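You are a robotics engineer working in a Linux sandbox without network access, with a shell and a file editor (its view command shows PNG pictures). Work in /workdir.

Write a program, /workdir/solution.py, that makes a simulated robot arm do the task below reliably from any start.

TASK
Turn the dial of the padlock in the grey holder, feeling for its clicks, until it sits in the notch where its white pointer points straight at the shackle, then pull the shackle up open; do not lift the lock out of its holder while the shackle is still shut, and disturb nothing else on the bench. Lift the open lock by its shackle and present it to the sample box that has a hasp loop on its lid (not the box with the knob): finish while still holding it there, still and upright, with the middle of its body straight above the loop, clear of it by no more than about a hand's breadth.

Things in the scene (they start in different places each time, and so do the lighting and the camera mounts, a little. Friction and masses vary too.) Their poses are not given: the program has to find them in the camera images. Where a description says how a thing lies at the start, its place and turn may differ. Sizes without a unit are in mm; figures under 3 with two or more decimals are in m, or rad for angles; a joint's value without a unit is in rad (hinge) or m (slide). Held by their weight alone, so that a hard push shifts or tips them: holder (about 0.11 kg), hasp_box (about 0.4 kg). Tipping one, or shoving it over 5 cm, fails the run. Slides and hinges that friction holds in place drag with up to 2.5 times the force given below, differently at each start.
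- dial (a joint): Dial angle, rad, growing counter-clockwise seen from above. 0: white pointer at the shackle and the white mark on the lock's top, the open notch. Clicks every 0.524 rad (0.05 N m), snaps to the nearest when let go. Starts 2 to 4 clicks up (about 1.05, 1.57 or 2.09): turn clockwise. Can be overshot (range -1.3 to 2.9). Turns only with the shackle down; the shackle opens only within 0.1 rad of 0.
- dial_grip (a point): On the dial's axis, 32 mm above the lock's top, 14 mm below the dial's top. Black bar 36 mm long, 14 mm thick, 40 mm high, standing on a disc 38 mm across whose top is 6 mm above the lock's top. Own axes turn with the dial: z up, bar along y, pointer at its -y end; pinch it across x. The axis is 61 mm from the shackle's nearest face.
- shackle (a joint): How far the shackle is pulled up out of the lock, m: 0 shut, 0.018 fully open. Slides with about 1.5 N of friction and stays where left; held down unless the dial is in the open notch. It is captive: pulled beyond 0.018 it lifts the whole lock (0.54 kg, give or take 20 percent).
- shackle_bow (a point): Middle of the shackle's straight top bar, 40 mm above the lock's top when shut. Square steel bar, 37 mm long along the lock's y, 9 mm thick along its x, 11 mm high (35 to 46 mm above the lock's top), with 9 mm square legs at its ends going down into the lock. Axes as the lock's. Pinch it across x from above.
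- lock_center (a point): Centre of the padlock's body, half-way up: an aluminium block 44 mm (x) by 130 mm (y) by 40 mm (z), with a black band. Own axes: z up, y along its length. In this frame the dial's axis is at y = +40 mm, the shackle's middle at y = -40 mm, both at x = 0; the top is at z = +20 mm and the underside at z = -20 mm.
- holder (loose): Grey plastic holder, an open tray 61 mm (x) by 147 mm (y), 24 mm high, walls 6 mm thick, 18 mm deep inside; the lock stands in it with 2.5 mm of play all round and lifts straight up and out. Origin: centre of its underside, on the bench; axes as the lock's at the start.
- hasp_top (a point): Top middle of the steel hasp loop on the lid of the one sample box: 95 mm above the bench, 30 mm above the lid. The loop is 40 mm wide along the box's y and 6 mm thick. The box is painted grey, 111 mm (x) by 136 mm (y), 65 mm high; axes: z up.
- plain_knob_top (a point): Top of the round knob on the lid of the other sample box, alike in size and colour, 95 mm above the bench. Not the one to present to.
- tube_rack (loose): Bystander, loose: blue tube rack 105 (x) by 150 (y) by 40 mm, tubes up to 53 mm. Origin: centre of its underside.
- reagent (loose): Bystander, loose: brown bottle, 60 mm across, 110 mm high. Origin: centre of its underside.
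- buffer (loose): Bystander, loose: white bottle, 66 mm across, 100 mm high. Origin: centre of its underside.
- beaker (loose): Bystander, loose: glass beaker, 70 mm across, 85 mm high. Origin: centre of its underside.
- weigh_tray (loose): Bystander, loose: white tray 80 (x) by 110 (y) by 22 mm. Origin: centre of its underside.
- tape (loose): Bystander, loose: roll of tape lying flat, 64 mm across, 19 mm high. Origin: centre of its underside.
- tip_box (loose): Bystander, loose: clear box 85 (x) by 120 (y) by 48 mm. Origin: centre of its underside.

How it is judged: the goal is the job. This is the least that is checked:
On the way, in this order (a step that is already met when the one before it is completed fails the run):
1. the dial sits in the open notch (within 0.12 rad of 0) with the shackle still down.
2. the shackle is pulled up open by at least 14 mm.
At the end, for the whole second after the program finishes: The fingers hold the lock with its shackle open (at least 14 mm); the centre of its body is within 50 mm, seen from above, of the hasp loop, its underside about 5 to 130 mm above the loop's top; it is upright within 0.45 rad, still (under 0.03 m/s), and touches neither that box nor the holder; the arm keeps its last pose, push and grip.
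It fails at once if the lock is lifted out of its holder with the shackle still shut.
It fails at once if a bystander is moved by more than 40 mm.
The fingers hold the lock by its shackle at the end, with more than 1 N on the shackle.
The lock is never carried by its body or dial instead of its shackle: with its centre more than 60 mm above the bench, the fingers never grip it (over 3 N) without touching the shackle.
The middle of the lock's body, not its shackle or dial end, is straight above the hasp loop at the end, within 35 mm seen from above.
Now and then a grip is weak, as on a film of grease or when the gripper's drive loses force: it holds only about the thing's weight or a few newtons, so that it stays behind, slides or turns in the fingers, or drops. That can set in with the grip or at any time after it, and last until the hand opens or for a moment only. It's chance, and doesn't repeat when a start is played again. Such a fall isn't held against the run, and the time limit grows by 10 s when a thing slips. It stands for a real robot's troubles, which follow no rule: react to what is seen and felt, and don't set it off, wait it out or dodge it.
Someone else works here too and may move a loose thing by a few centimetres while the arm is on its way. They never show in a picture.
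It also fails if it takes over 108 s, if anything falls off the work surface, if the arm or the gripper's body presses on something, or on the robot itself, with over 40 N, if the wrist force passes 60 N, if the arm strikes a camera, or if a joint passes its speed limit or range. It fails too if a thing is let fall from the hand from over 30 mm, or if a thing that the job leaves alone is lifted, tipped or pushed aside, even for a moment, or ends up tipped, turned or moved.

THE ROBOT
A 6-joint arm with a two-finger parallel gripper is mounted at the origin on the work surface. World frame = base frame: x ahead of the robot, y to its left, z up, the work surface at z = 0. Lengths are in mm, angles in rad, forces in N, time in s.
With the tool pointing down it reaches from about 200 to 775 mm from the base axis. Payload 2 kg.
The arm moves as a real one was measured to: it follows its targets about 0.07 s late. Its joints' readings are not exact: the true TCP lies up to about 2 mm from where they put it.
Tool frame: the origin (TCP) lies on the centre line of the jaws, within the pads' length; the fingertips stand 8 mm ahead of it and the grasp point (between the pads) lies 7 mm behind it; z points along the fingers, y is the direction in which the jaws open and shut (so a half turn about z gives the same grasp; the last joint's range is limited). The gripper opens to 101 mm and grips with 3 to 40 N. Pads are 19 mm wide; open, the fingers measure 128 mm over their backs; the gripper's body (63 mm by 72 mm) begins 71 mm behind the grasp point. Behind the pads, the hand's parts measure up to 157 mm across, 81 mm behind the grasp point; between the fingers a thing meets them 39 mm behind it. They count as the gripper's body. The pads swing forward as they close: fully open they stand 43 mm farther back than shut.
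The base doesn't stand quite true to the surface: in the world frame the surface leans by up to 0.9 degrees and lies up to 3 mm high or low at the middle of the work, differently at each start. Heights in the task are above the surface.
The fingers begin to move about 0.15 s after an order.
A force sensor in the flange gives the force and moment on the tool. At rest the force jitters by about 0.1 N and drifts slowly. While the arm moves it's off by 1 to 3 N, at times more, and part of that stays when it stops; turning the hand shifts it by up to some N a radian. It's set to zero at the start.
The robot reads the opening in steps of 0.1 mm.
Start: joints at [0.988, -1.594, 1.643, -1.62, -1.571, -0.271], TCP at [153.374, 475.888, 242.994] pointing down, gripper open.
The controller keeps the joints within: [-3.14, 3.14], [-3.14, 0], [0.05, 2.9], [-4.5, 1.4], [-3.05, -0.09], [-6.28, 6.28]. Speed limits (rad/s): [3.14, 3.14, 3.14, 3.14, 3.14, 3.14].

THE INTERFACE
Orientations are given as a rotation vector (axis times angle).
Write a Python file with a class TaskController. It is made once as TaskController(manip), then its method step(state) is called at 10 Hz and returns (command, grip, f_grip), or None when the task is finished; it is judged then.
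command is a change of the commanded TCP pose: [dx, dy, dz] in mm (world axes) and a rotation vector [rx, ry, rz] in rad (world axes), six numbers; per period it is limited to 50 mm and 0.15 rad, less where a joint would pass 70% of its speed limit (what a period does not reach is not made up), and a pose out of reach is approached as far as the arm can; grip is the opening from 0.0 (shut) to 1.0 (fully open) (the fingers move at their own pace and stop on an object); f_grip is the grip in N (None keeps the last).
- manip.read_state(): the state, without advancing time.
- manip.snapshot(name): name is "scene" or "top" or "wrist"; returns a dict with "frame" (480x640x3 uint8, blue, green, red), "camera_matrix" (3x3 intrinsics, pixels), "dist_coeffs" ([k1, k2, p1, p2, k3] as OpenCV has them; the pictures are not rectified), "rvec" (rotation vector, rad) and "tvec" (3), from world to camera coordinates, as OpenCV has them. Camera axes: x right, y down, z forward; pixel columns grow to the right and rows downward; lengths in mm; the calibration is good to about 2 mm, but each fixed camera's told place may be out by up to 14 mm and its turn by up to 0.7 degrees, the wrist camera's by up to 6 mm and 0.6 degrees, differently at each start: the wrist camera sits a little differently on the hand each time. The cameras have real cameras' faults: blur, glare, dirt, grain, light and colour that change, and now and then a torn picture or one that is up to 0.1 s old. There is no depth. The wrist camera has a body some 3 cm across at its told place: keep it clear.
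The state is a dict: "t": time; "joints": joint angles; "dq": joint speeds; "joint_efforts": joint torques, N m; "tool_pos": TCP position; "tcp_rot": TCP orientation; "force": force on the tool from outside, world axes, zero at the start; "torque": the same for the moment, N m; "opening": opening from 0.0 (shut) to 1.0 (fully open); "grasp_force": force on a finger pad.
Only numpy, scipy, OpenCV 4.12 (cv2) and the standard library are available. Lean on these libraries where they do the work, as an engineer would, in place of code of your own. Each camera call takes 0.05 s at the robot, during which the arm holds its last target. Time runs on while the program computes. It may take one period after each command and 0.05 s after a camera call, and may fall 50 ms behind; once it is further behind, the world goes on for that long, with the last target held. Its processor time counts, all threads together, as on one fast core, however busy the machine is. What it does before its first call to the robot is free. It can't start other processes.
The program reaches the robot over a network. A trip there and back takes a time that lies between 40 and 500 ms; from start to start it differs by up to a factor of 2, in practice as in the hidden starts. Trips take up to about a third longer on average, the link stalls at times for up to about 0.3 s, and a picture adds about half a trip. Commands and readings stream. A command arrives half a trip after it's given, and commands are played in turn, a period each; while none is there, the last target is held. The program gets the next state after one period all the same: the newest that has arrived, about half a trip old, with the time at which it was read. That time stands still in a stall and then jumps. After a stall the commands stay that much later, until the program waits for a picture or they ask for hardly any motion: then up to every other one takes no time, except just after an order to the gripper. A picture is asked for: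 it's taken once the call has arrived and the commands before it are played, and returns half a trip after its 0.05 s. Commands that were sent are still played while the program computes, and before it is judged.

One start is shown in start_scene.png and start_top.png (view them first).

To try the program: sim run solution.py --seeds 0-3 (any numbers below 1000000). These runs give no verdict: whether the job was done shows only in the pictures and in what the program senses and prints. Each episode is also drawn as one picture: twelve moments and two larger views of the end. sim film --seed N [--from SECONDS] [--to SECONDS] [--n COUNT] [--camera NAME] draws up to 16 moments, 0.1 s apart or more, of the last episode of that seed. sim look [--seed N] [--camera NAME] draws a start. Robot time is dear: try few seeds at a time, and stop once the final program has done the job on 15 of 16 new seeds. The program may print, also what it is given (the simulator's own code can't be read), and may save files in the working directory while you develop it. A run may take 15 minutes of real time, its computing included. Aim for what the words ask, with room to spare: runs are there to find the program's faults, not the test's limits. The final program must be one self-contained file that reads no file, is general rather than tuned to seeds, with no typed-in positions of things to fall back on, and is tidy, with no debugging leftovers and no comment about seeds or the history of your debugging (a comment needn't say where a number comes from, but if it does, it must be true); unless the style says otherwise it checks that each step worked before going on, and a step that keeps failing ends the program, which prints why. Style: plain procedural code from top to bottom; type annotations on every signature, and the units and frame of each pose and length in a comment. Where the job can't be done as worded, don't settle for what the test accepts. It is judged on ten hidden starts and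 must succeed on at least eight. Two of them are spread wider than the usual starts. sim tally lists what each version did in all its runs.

View /workdir/start_scene.png

View /workdir/start_top.png

```bash
cd /workdir; ls -la; sim --help; sim run --help; sim look --help; sim film --help; nproc; python3 -V
```

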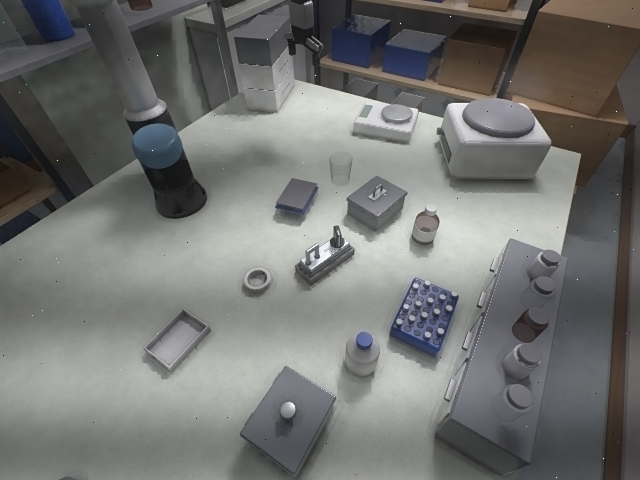

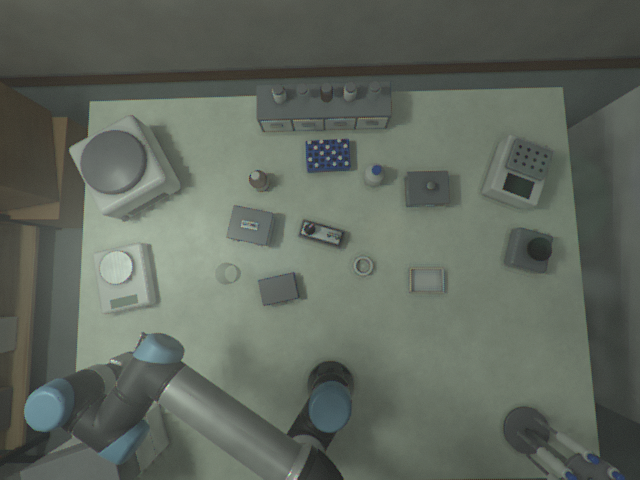

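```text
total 736
drwxr-xr-x  3 agent agent   4096 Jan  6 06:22 .
drwxr-xr-x 23 root  root    4096 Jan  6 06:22 ..
drwxr-xr-x  2 agent agent   4096 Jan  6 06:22 pics
-rw-r--r--  1 agent agent 327289 Jan  1  1970 start_scene.png
-rw-r--r--  1 agent agent 409616 Jan  1  1970 start_top.png
usage: sim [-h] {run,look,film,tally} ...

positional arguments:
  {run,look,film,tally}

options:
  -h, --help            show this help message and exit
usage: sim run [-h] [--seeds SEEDS] [--film] program

positional arguments:
  program

options:
  -h, --help     show this help message and exit
  --seeds SEEDS
  --film
usage: sim look [-h] [--seed SEED] [--camera CAMERA]

options:
  -h, --help       show this help message and exit
  --seed SEED
  --camera CAMERA
usage: sim film [-h] [--seed SEED] [--from START] [--to STOP] [--n N]
                [--camera CAMERA]

options:
  -h, --help       show this help message and exit
  --seed SEED
  --from START
  --to STOP
  --n N
  --camera CAMERA
4
Python 3.13.15
```

```bash
cd /workdir; for s in 0 1 2 3 4 5; do sim look --seed $s --camera top; done; sim look --seed 0 --camera wrist; ls pics; sim tally; python3 -c "import cv2,scipy,numpy;print(cv2.__version__,scipy.__version__,numpy.__version__)"; python3 -c "import matplotlib"
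```

```text
picture: /workdir/pics/look_1.png
picture: /workdir/pics/look_2.png
picture: /workdir/pics/look_3.png
picture: /workdir/pics/look_4.png
picture: /workdir/pics/look_5.png
picture: /workdir/pics/look_6.png
picture: /workdir/pics/look_7.png
look_1.png
look_2.png
look_3.png
look_4.png
look_5.png
look_6.png
look_7.png
no runs yet
4.12.0 1.16.1 2.3.5
Traceback (most recent call last):
  File "<string>", line 1, in <module>
    import matplotlib
ModuleNotFoundError: No module named 'matplotlib'
```

```bash
cd /workdir; python3 -c "
import cv2,numpy as np
I=[cv2.imread(f'pics/look_{i}.png') for i in range(1,7)]
print(I[0].shape)
cv2.imwrite('m.png',np.vstack([np.hstack(I[:3]),np.hstack(I[3:])]))"
```

View /workdir/m.png

View /workdir/pics/look_7.png

```text
(480, 640, 3)
```

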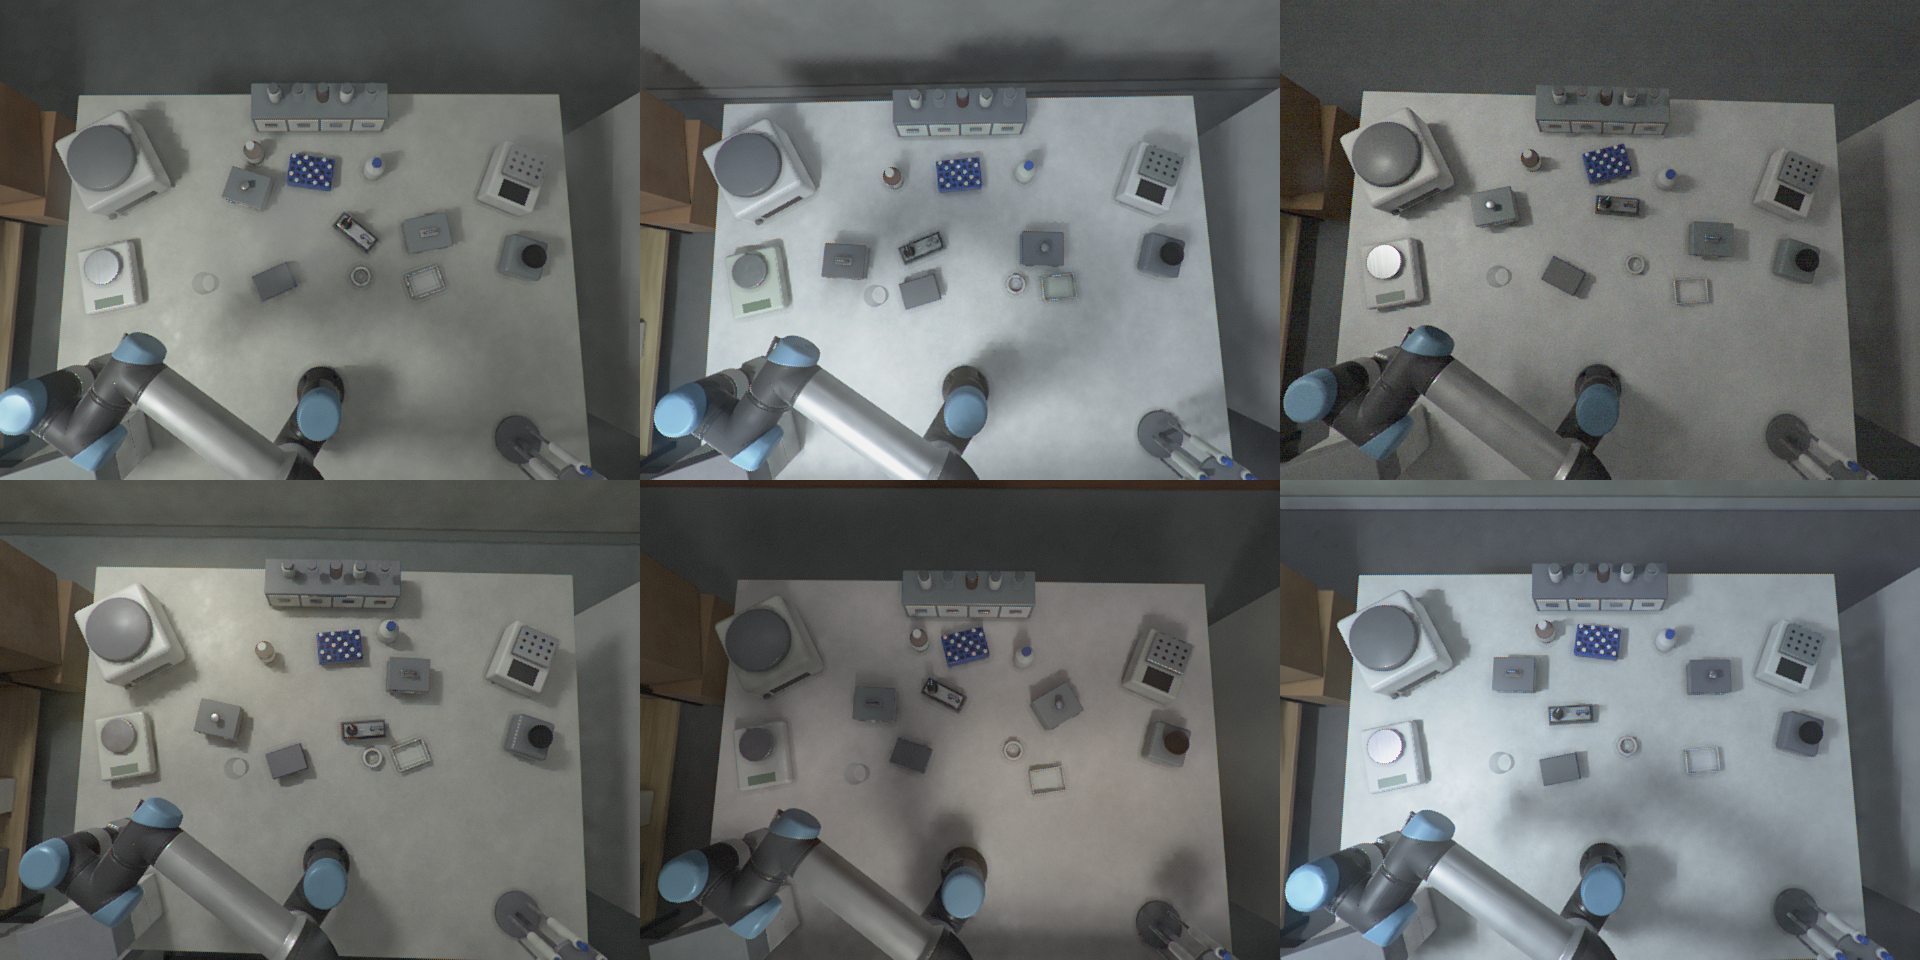

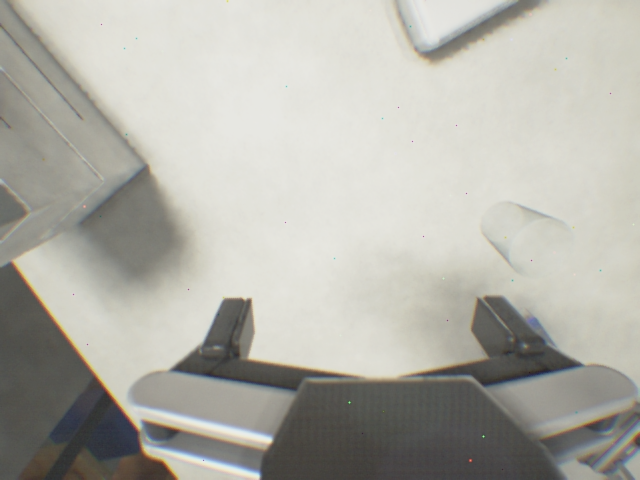

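```bash
cd /workdir; mkdir -p data; cat > probe.py <<'E'
import numpy as np, cv2, pickle, time
from scipy.spatial.transform import Rotation as R
class TaskController:
    def __init__(s, m):
        s.m=m; s.g=s.run(); s.log=[]; s.shots=[]
    def step(s, st):
        s.st=st; s.log.append(st)
        return next(s.g,None)
    def snap(s,n):
        d=s.m.snapshot(n); d=dict(d); d['name']=n; d['st']=s.m.read_state(); s.shots.append(d)
        print(n,s.st['t'],d['st']['t'])
    def move(s,p,r,g=1.0):
        n=int(max(np.linalg.norm(p-s.p)/25,(r*s.r.inv()).magnitude()/.1,3))+1
        dp=(p-s.p)/n; dr=(r*s.r.inv()).as_rotvec()/n
        for i in range(n): yield np.r_[dp,dr],g,None
        s.p=p; s.r=r
        for i in range(8): yield np.zeros(6),g,None
    def run(s):
        print(s.st)
        s.p=np.array(s.st['tool_pos']); s.r=R.from_rotvec(s.st['tcp_rot']); print(s.r.as_matrix().round(3))
        for n in ('top','scene','wrist'): s.snap(n)
        r0=s.r
        for yaw in [0]:
            pass
        down=lambda a:R.from_euler('z',a)*R.from_euler('x',np.pi)
        a0=np.arctan2(*r0.as_matrix()[[1,0],0]); print(a0)
        a=round(a0/(np.pi/2))*np.pi/2
        yield from s.move(np.array([400,0,250.]),down(a))
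        s.snap('wrist')
        yield from s.move(np.array([400,0,170.]),down(a))
        s.snap('wrist')
        for g in (.6,.35,0.):
            yield from s.move(s.p,s.r,g)
            s.snap('wrist')
        pickle.dump((s.shots,s.log),open(f'data/probe_{int(time.time())}.pk','wb'))
E
sim run probe.py --seeds 0; ls data
```

```text
seed 0: ran (12.62 s)
  peaks (forces smoothed over 0.04 s; joint_speed as a share of its limit): {'wrist_N': 2.68, 'joint_speed': 0.27}
  printed:
    {'t': 0.0, 'joints': array([ 0.987696, -1.5939  ,  1.6434  , -1.6203  , -1.5708  , -0.271308]), 'dq': array([ 1.08515343e-03, -6.92680780e-04, -2.61580823e-03, -1.29806214e-03,
           -1.95514872e-03,  3.65115521e-05]), 'joint_efforts': array([ 2.28378471e-02, -2.16850771e+01, -2.24854793e+01, -2.41520784e+00,
           -1.66941982e-02,  1.18898287e-02]), 'tool_pos': array([153.37584347, 475.88777325, 242.99386732]), 'tcp_rot': array([2.53941295e+00, 1.84958718e+00, 7.42646413e-06]), 'force': array([0., 0., 0.]), 'torque': array([-3.09023476e-05, -4.34805904e-04,  2.63018613e-04]), 'grasp_force': 0.0, 'opening': 1.0}
    [[ 0.307  0.952  0.   ]
     [ 0.952 -0.307  0.   ]
     [ 0.     0.    -1.   ]]
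    top 0.0 0.2667
    scene 0.0 0.6833
    wrist 0.0 1.1167
    1.2590039999990301
    wrist 4.1417 4.6083
    wrist 5.8083 6.2583
    wrist 7.4583 7.9167
    wrist 9.1083 9.525
    wrist 10.75 11.2083
seed 0 drawn, picture: /workdir/pics/film_1_0.png
1 run
probe_1799216671.pk
```

```bash
cd /workdir; cat > v.py <<'E'
import pickle,glob,cv2,numpy as np
from scipy.spatial.transform import Rotation as R
np.set_printoptions(precision=3,suppress=True)
sh,log=pickle.load(open(glob.glob('data/probe*')[0],'rb'))
for d in sh:
    Rc=R.from_rotvec(np.ravel(d['rvec'])).as_matrix(); C=-Rc.T@np.ravel(d['tvec'])
    print(d['name'],d.keys(),d['camera_matrix'].ravel(),d['dist_coeffs'],C)
    if d['name']=='wrist':
        Rt=R.from_rotvec(d['st']['tcp_rot']).as_matrix()
        print(Rt.T@(C-d['st']['tool_pos']),(Rt.T@Rc.T).ravel(),d['st']['opening'],d['st']['tool_pos'],d['st']['joints'])
I=[d['frame'] for d in sh[2:]]
cv2.imwrite('m.png',np.vstack([np.hstack(I[:3]),np.hstack(I[3:])]))
for s in log: print(round(s['t'],2),s['tool_pos'],s['force'],s['torque'],round(s['opening'],3),round(s['grasp_force'],2))
E
python3 v.py
```

View /workdir/m.png

View /workdir/pics/film_1_0.png

```text
top dict_keys(['frame', 'camera_matrix', 'dist_coeffs', 'rvec', 'tvec', 'name', 'st']) [366.35   0.   321.98   0.   366.46 233.03   0.     0.     1.  ] [-0.033  0.037 -0.    -0.    -0.013] [ 371.833  -12.942 1222.057]
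scene dict_keys(['frame', 'camera_matrix', 'dist_coeffs', 'rvec', 'tvec', 'name', 'st']) [348.667   0.    319.833   0.    348.667 239.833   0.      0.      1.   ] [0. 0. 0. 0. 0.] [ 742.668 -458.151  740.057]
wrist dict_keys(['frame', 'camera_matrix', 'dist_coeffs', 'rvec', 'tvec', 'name', 'st']) [333.733   0.    319.5     0.    338.467 239.5     0.      0.      1.   ] [-0.043 -0.001  0.     0.     0.   ] [162.194 563.196 408.277]
[  85.804  -18.383 -165.283] [-0.    -0.923 -0.384  1.    -0.     0.    -0.    -0.384  0.923] 1.0 [153.37  475.89  242.994] [ 0.988 -1.594  1.643 -1.62  -1.571 -0.271]
wrist dict_keys(['frame', 'camera_matrix', 'dist_coeffs', 'rvec', 'tvec', 'name', 'st']) [333.733   0.    319.5     0.    338.467 239.5     0.      0.      1.   ] [-0.043 -0.001  0.     0.     0.   ] [381.611  85.805 415.283]
[  85.804  -18.387 -165.281] [-0.    -0.923 -0.384  1.    -0.     0.    -0.    -0.384  0.923] 1.0 [399.998   0.    250.002] [-0.342 -1.845  1.836 -1.562 -1.571 -1.912]
wrist dict_keys(['frame', 'camera_matrix', 'dist_coeffs', 'rvec', 'tvec', 'name', 'st']) [333.733   0.    319.5     0.    338.467 239.5     0.      0.      1.   ] [-0.043 -0.001  0.     0.     0.   ] [381.611  85.805 335.283]
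[  85.804  -18.387 -165.284] [-0.    -0.923 -0.384  1.    -0.     0.    -0.    -0.384  0.923] 1.0 [399.998  -0.    170.   ] [-0.342 -1.826  2.028 -1.773 -1.571 -1.912]
wrist dict_keys(['frame', 'camera_matrix', 'dist_coeffs', 'rvec', 'tvec', 'name', 'st']) [333.733   0.    319.5     0.    338.467 239.5     0.      0.      1.   ] [-0.043 -0.001  0.     0.     0.   ] [381.611  85.805 335.283]
[  85.803  -18.385 -165.285] [-0.    -0.923 -0.384  1.    -0.     0.    -0.    -0.384  0.923] 0.6 [399.995   0.001 169.999] [-0.342 -1.826  2.028 -1.773 -1.571 -1.912]
wrist dict_keys(['frame', 'camera_matrix', 'dist_coeffs', 'rvec', 'tvec', 'name', 'st']) [333.733   0.    319.5     0.    338.467 239.5     0.      0.      1.   ] [-0.043 -0.001  0.     0.     0.   ] [381.611  85.805 335.283]
[  85.803  -18.386 -165.285] [-0.    -0.923 -0.384  1.    -0.     0.    -0.    -0.384  0.923] 0.35 [399.995   0.001 169.999] [-0.342 -1.826  2.028 -1.773 -1.571 -1.912]
wrist dict_keys(['frame', 'camera_matrix', 'dist_coeffs', 'rvec', 'tvec', 'name', 'st']) [333.733   0.    319.5     0.    338.467 239.5     0.      0.      1.   ] [-0.043 -0.001  0.     0.     0.   ] [381.611  85.805 335.283]
[  85.804  -18.388 -165.284] [-0.    -0.923 -0.384  1.    -0.     0.    -0.    -0.384  0.923] -0.0 [399.998  -0.    170.   ] [-0.342 -1.826  2.028 -1.773 -1.571 -1.912]
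0.0 [153.376 475.888 242.994] [0. 0. 0.] [-0. -0.  0.] 1.0 0.0
1.22 [153.376 475.888 242.994] [-0.031  0.049 -0.037] [-0.004 -0.005 -0.002] 1.0 0.0
1.33 [153.376 475.888 242.994] [-0.052  0.085 -0.041] [0.003 0.003 0.002] 1.0 0.0
1.44 [153.471 475.784 243.01 ] [-1.186  2.204  0.126] [0.363 0.164 0.001] 1.0 0.0
1.52 [158.03  467.101 242.978] [-0.579  2.171 -0.208] [ 0.2    0.088 -0.005] 1.0 0.0
1.64 [171.757 440.723 243.499] [0.2   0.384 1.022] [ 0.011 -0.    -0.006] 1.0 0.0
1.74 [183.043 419.038 243.91 ] [-0.091  0.697  0.064] [ 0.009 -0.005 -0.007] 1.0 0.0
1.84 [194.272 397.384 244.24 ] [-0.575  0.416 -0.334] [0.011 0.022 0.   ] 1.0 0.0
1.92 [202.709 381.162 244.49 ] [0.188 0.407 0.234] [ 0.017 -0.006 -0.001] 1.0 0.0
2.03 [215.779 355.93  244.847] [0.127 0.83  0.069] [0.012 0.003 0.001] 1.0 0.0
2.11 [224.198 339.711 245.088] [-0.743  0.739 -0.064] [ 0.014  0.004 -0.002] 1.0 0.0
2.22 [236.343 316.286 245.419] [-1.665 -0.136 -0.062] [0.011 0.024 0.006] 1.0 0.0
2.32 [247.551 294.668 245.735] [-1.148  1.234  0.737] [0.011 0.019 0.001] 1.0 0.0
2.44 [261.536 267.636 246.118] [-1.071  1.127 -0.911] [ 0.009  0.027 -0.003] 1.0 0.0
2.52 [269.968 251.429 246.35 ] [-1.476  0.301 -0.29 ] [ 0.019  0.025 -0.004] 1.0 0.0
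2.64 [283.953 224.402 246.74 ] [-1.179  0.474 -0.369] [ 0.003  0.038 -0.008] 1.0 0.0
2.73 [294.245 204.588 247.045] [-0.74   1.032 -1.16 ] [0.016 0.025 0.002] 1.0 0.0
2.84 [306.315 181.255 247.37 ] [-0.405 -2.026  0.034] [-0.346 -0.117 -0.002] 1.0 0.0
2.92 [314.886 164.75  247.612] [-0.591  0.6   -0.378] [ 0.058  0.051 -0.001] 1.0 0.0
3.03 [326.925 141.556 247.934] [-1.015  0.082  0.72 ] [ 0.036  0.035 -0.004] 1.0 0.0
3.12 [336.262 123.533 248.22 ] [-1.221  0.502 -0.51 ] [0.022 0.047 0.004] 1.0 0.0
3.24 [350.259  96.49  248.625] [-1.458  0.285  0.118] [0.024 0.045 0.002] 1.0 0.0
3.33 [360.535  76.666 248.923] [-1.475  0.235 -0.522] [0.035 0.048 0.006] 1.0 0.0
3.44 [372.661  53.231 249.272] [-1.996  0.564  0.565] [0.024 0.052 0.001] 1.0 0.0
3.54 [383.863  31.597 249.599] [-1.555  0.226 -1.157] [ 0.021  0.055 -0.003] 1.0 0.0
3.62 [392.265  15.379 249.841] [-2.413  0.248 -0.875] [0.013 0.059 0.004] 1.0 0.0
3.74 [399.878   0.07  249.755] [-1.997 -0.414 -0.36 ] [-0.109  0.016  0.001] 1.0 0.0
3.83 [400.021  -0.171 249.894] [-2.245  0.241 -0.13 ] [ 0.007  0.061 -0.002] 1.0 0.0
3.94 [400.003  -0.04  249.98 ] [-2.284  0.538 -0.411] [ 0.015  0.067 -0.001] 1.0 0.0
4.02 [400.     -0.015 249.993] [-2.47   0.521 -0.275] [0.014 0.065 0.003] 1.0 0.0
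4.14 [399.999  -0.    249.998] [-2.445  0.299 -0.301] [0.013 0.069 0.003] 1.0 0.0
4.72 [399.995   0.001 249.992] [-2.196  0.563 -0.213] [ 0.017  0.07  -0.006] 1.0 0.0
4.82 [400.      0.003 249.998] [-2.207  0.518 -0.251] [ 0.018  0.069 -0.001] 1.0 0.0
4.92 [400.5    -0.179 247.319] [-1.461  0.422  3.318] [0.002 0.034 0.004] 1.0 0.0
5.01 [400.086  -0.031 232.164] [-1.831 -0.061  0.156] [ 0.023  0.131 -0.002] 1.0 0.0
5.12 [399.965   0.016 213.298] [-2.823  0.113 -0.786] [0.011 0.119 0.001] 1.0 0.0
5.21 [400.252  -0.081 197.385] [-1.82  -0.555  0.086] [0.003 0.07  0.001] 1.0 0.0
5.29 [400.191  -0.064 180.777] [-1.512 -0.243  0.058] [0.002 0.05  0.002] 1.0 0.0
5.41 [399.6     0.132 169.871] [-1.969  0.393 -0.21 ] [0.004 0.051 0.004] 1.0 0.0
5.52 [399.95    0.012 169.922] [-2.154 -0.126  0.357] [-0.002  0.066  0.006] 1.0 0.0
5.62 [399.995   0.001 169.994] [-2.067  0.136  0.441] [-0.004  0.062 -0.002] 1.0 0.0
5.72 [399.998  -0.    169.995] [-1.999  0.318 -0.069] [-0.004  0.066  0.011] 1.0 0.0
5.81 [399.998  -0.    170.   ] [-1.887  0.423  0.039] [0.004 0.067 0.004] 1.0 0.0
6.34 [399.998  -0.    170.   ] [-1.856  0.033  0.057] [0.    0.06  0.002] 1.0 0.0
6.42 [400.003  -0.002 170.006] [-2.065  0.017 -0.065] [0.001 0.07  0.007] 1.0 0.0
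6.54 [400.003  -0.002 170.006] [-2.014  0.179  0.239] [0.001 0.067 0.005] 1.0 0.0
6.65 [399.998  -0.    170.   ] [-2.077  0.013 -0.004] [-0.002  0.066  0.002] 1.0 0.0
6.76 [399.998  -0.    170.   ] [-2.005  0.087  0.307] [0.003 0.074 0.005] 0.951 0.0
6.86 [399.995   0.001 169.999] [-2.301  0.073  0.079] [0.002 0.065 0.   ] 0.86 0.0
6.94 [399.996   0.005 169.999] [-2.031  0.131  0.039] [-0.003  0.069  0.003] 0.758 0.0
7.06 [399.996   0.005 169.999] [-1.919  0.146 -0.011] [0.001 0.064 0.009] 0.604 0.0
7.13 [399.998  -0.    169.995] [-2.163  0.091  0.032] [0.004 0.065 0.002] 0.6 0.0
7.26 [400.003  -0.002 170.006] [-2.187  0.032  0.221] [0.005 0.068 0.001] 0.6 0.0
7.33 [399.998  -0.    170.   ] [-2.144  0.276  0.051] [ 0.004  0.066 -0.001] 0.6 0.0
7.46 [399.998  -0.    170.   ] [-2.189  0.15   0.338] [0.002 0.07  0.003] 0.6 0.0
7.99 [399.995   0.001 169.999] [-1.973  0.014  0.114] [-0.     0.067  0.004] 0.6 0.0
8.11 [399.995   0.001 169.999] [-1.802  0.086  0.025] [ 0.002  0.062 -0.001] 0.6 0.0
8.21 [400.      0.004 170.   ] [-1.963  0.177  0.356] [0.004 0.063 0.008] 0.6 0.0
8.32 [399.998  -0.    170.   ] [-1.9    0.34   0.168] [-0.002  0.065 -0.002] 0.6 0.0
8.42 [399.998  -0.    170.   ] [-1.853  0.193 -0.088] [-0.002  0.059  0.006] 0.508 0.0
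8.51 [399.998  -0.    170.   ] [-1.947  0.214 -0.13 ] [0.006 0.057 0.006] 0.393 0.0
8.59 [399.996   0.005 169.999] [-2.001  0.191  0.165] [0.006 0.071 0.003] 0.35 0.0
8.72 [399.996   0.    169.999] [-1.965  0.094  0.216] [0.001 0.066 0.005] 0.35 0.0
8.82 [399.995   0.001 169.999] [-2.24   0.24  -0.025] [0.006 0.072 0.006] 0.35 0.0
8.88 [399.998  -0.    170.   ] [-2.054  0.106  0.028] [ 0.006  0.064 -0.   ] 0.35 0.0
9.01 [399.998  -0.    170.   ] [-2.021  0.207  0.115] [0.003 0.066 0.002] 0.35 0.0
9.11 [399.996   0.005 169.999] [-2.108  0.058  0.21 ] [ 0.001  0.07  -0.004] 0.35 0.0
9.64 [399.995   0.001 169.999] [-1.822  0.025  0.115] [0.003 0.063 0.001] 0.35 0.0
9.75 [399.998  -0.    170.   ] [-2.213 -0.059  0.203] [0.004 0.065 0.009] 0.35 0.0
9.82 [399.998  -0.    170.   ] [-1.976  0.183  0.078] [0.004 0.067 0.002] 0.35 0.0
9.95 [399.998  -0.    170.   ] [-1.939  0.131  0.276] [-0.002  0.062  0.004] 0.338 0.0
10.05 [400.003  -0.002 170.006] [-2.064 -0.042 -0.049] [-0.001  0.068 -0.002] 0.217 0.0
10.15 [400.003  -0.002 170.006] [-1.995  0.036  0.035] [-0.001  0.064  0.004] 0.09 0.0
10.23 [399.995   0.001 169.999] [-2.016  0.032  0.203] [-0.003  0.068  0.   ] 0.002 0.0
10.34 [400.      0.004 170.   ] [-1.984  0.049  0.155] [0.004 0.07  0.003] -0.0 0.0
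10.45 [399.998  -0.    170.   ] [-2.03   0.136  0.097] [0.003 0.073 0.003] -0.0 0.0
10.53 [399.998  -0.    170.   ] [-2.039  0.058  0.125] [0.001 0.068 0.   ] -0.0 0.0
10.63 [400.003  -0.002 170.006] [-2.021  0.027  0.392] [-0.     0.073 -0.002] -0.0 0.0
10.75 [399.998  -0.005 170.   ] [-2.302  0.252  0.152] [0.001 0.061 0.006] -0.0 0.0
```

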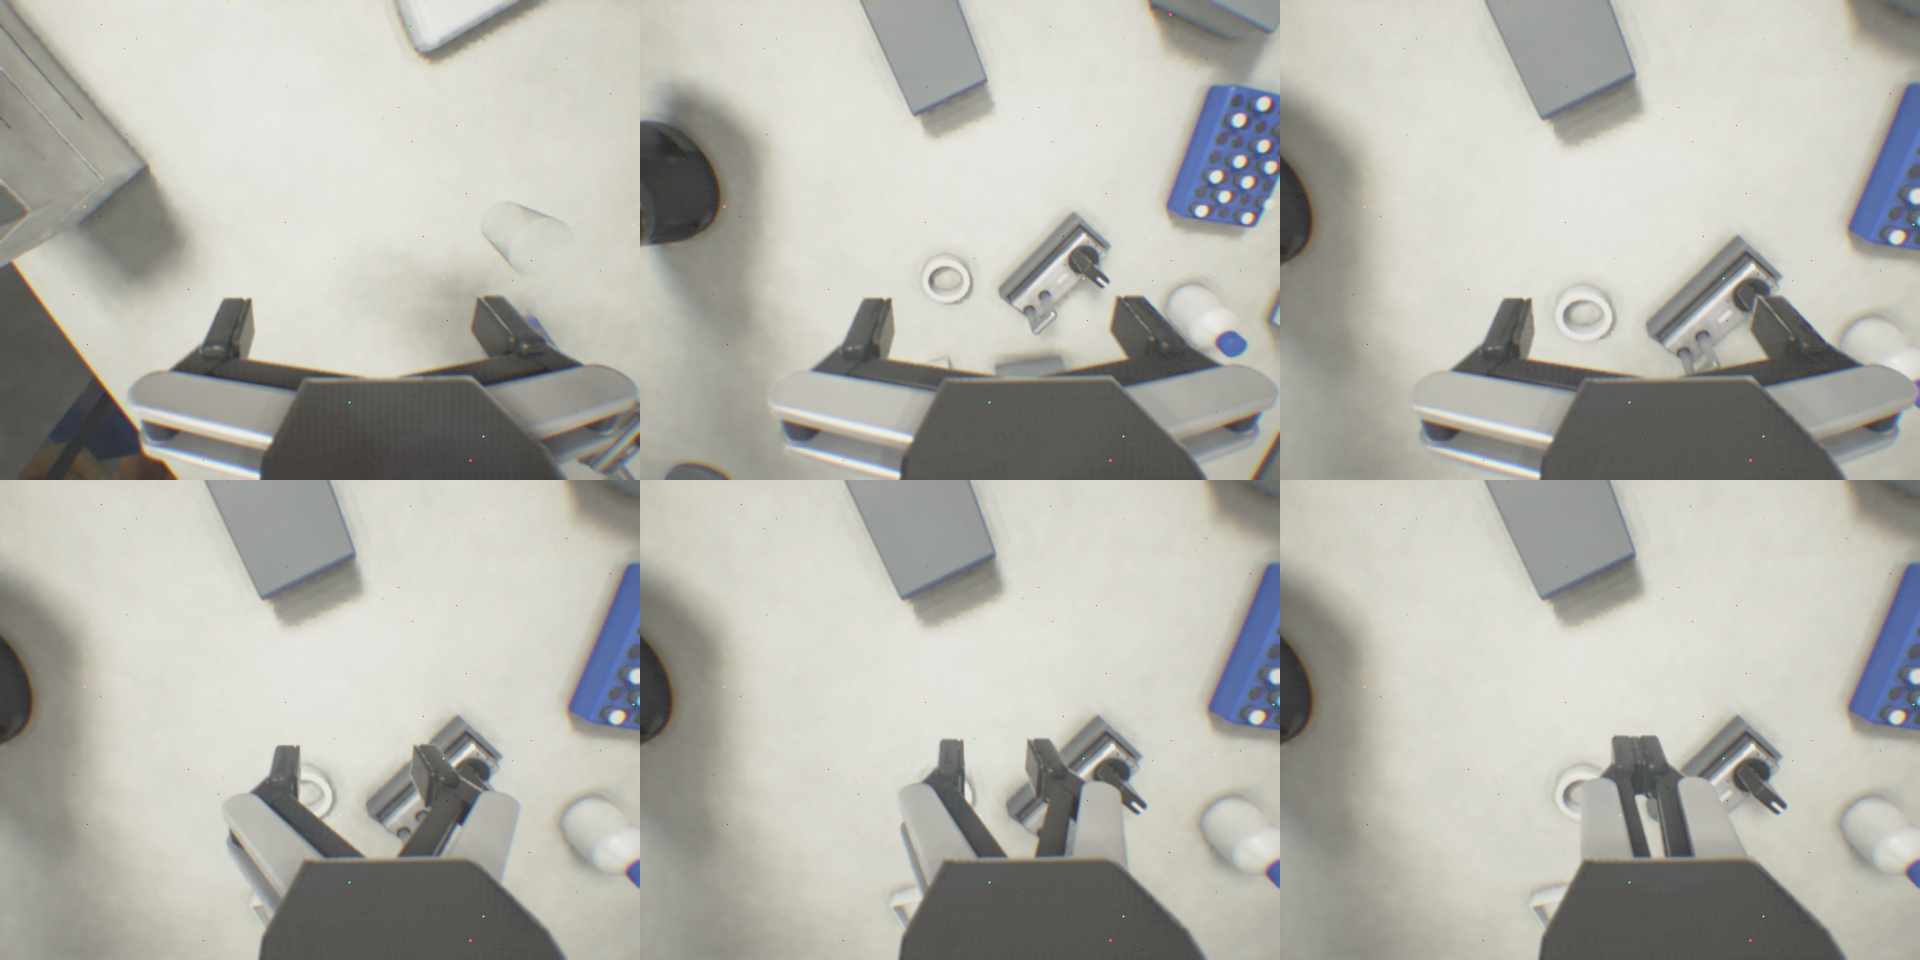

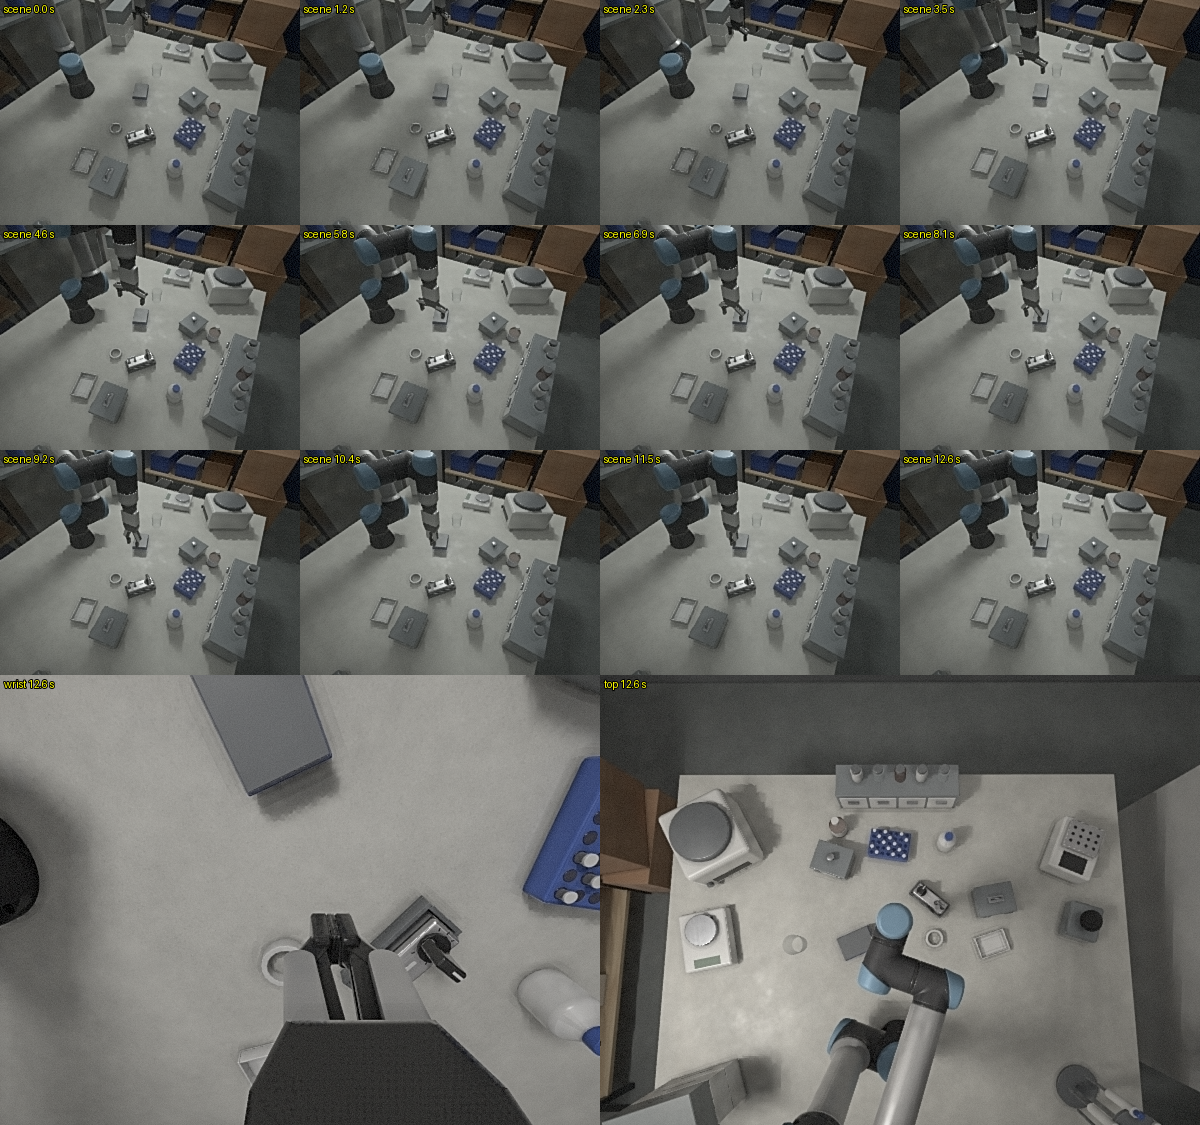

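```bash
cd /workdir; cat > v.py <<'E'
import pickle,glob,cv2,numpy as np
sh,log=pickle.load(open(glob.glob('data/probe*')[0],'rb'))
a=cv2.resize(sh[0]['frame'][130:320,180:480],None,fx=4,fy=4,interpolation=cv2.INTER_CUBIC)
b=cv2.resize(sh[3]['frame'][190:380,330:500],None,fx=4,fy=4,interpolation=cv2.INTER_CUBIC)
cv2.imwrite('m.png',np.hstack([a,b]))
E
python3 v.py
```

View /workdir/m.png

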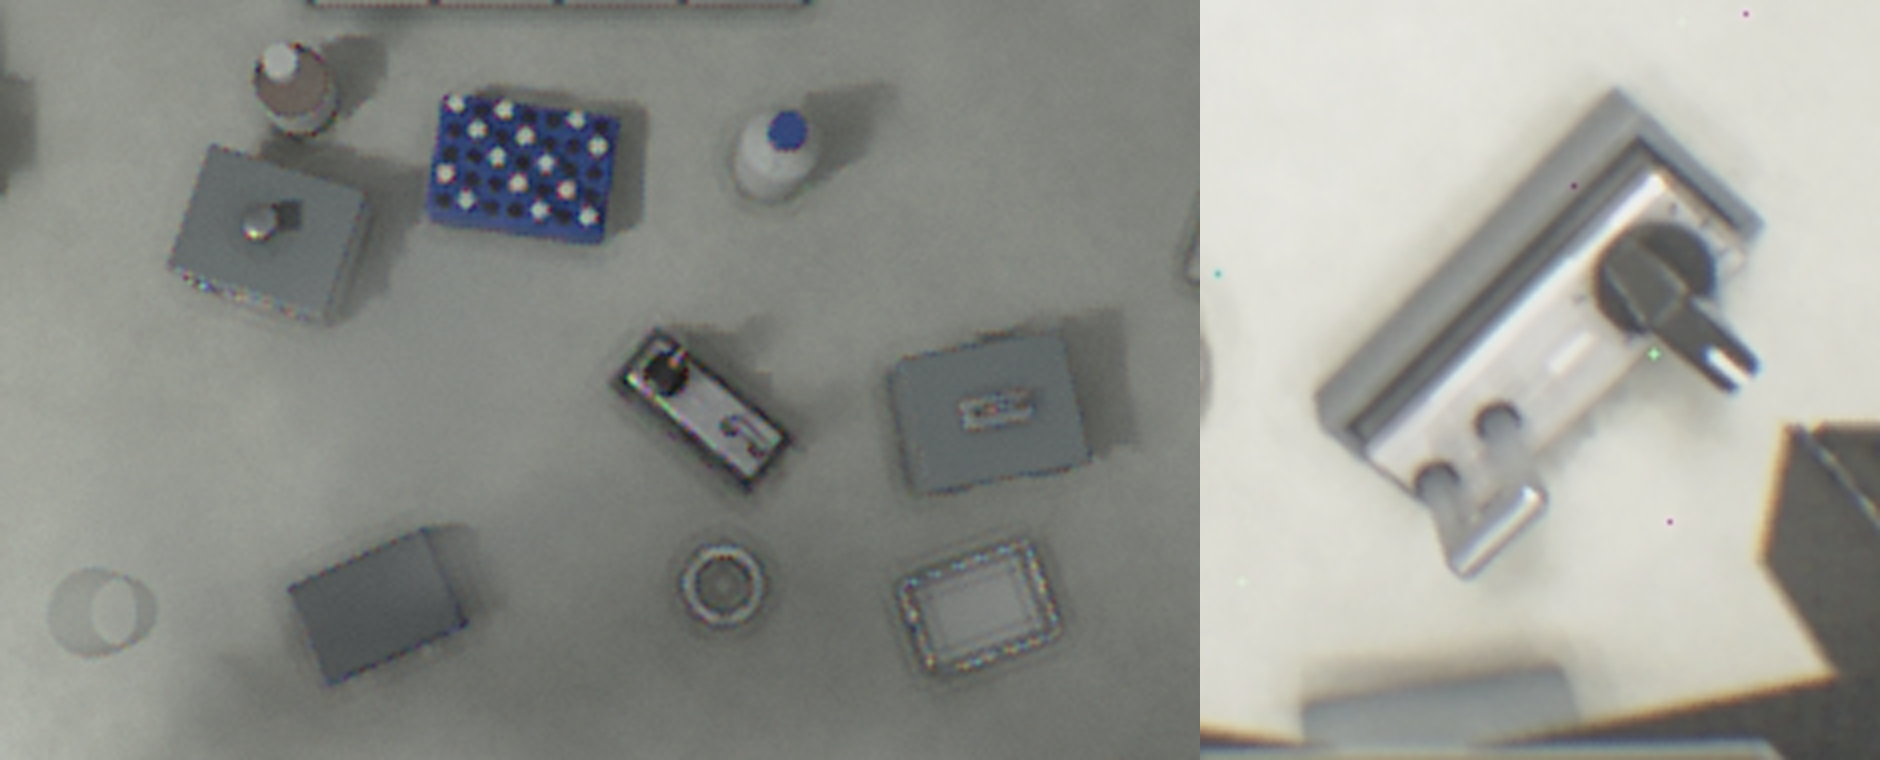

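```bash
cd /workdir; mkdir -p tops; for s in $(seq 0 39); do f=$(sim look --seed $s --camera top | awk '{print $2}'); mv $f tops/$s.png; done; ls tops | wc -l
cat > vis.py <<'E'
import numpy as np, cv2
from scipy.spatial.transform import Rotation
from scipy import ndimage
def project(shot, pts):
    pts=np.asarray(pts,float).reshape(-1,3)
    c=pts@Rotation.from_rotvec(np.ravel(shot['rvec'])).as_matrix().T+np.ravel(shot['tvec'])
    x,y=c[:,0]/c[:,2],c[:,1]/c[:,2]
    k1,k2,p1,p2,k3=np.ravel(shot['dist_coeffs']); r=x*x+y*y; f=1+r*(k1+r*(k2+r*k3))
    K=shot['camera_matrix']
    return np.c_[K[0,0]*(x*f+2*p1*x*y+p2*(r+2*x*x))+K[0,2],K[1,1]*(y*f+p1*(r+2*y*y)+2*p2*x*y)+K[1,2]]
def ortho(shot,c,z,half,res,yaw=0,img=None):
    u,v=np.meshgrid(np.arange(-half[0],half[0]+1e-6,res),np.arange(-half[1],half[1]+1e-6,res))
    P=np.c_[c[0]+u.ravel()*np.cos(yaw)-v.ravel()*np.sin(yaw),c[1]+u.ravel()*np.sin(yaw)+v.ravel()*np.cos(yaw),np.full(u.size,z)]
    m=project(shot,P).reshape(*u.shape,2).astype(np.float32)
    return cv2.remap(shot['frame'] if img is None else img,m,None,cv2.INTER_LINEAR,borderMode=cv2.BORDER_REPLICATE)
E
cat > v.py <<'E'
from vis import *
import pickle,glob
sh,log=pickle.load(open(glob.glob('data/probe*')[0],'rb'))
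I=[cv2.imread(f'tops/{s}.png')[110:330,170:490] for s in range(36)]
cv2.imwrite('m.png',np.vstack([np.hstack(I[i:i+6]) for i in range(0,36,6)]))
E
python3 v.py
```

View /workdir/m.png

```text
40
```

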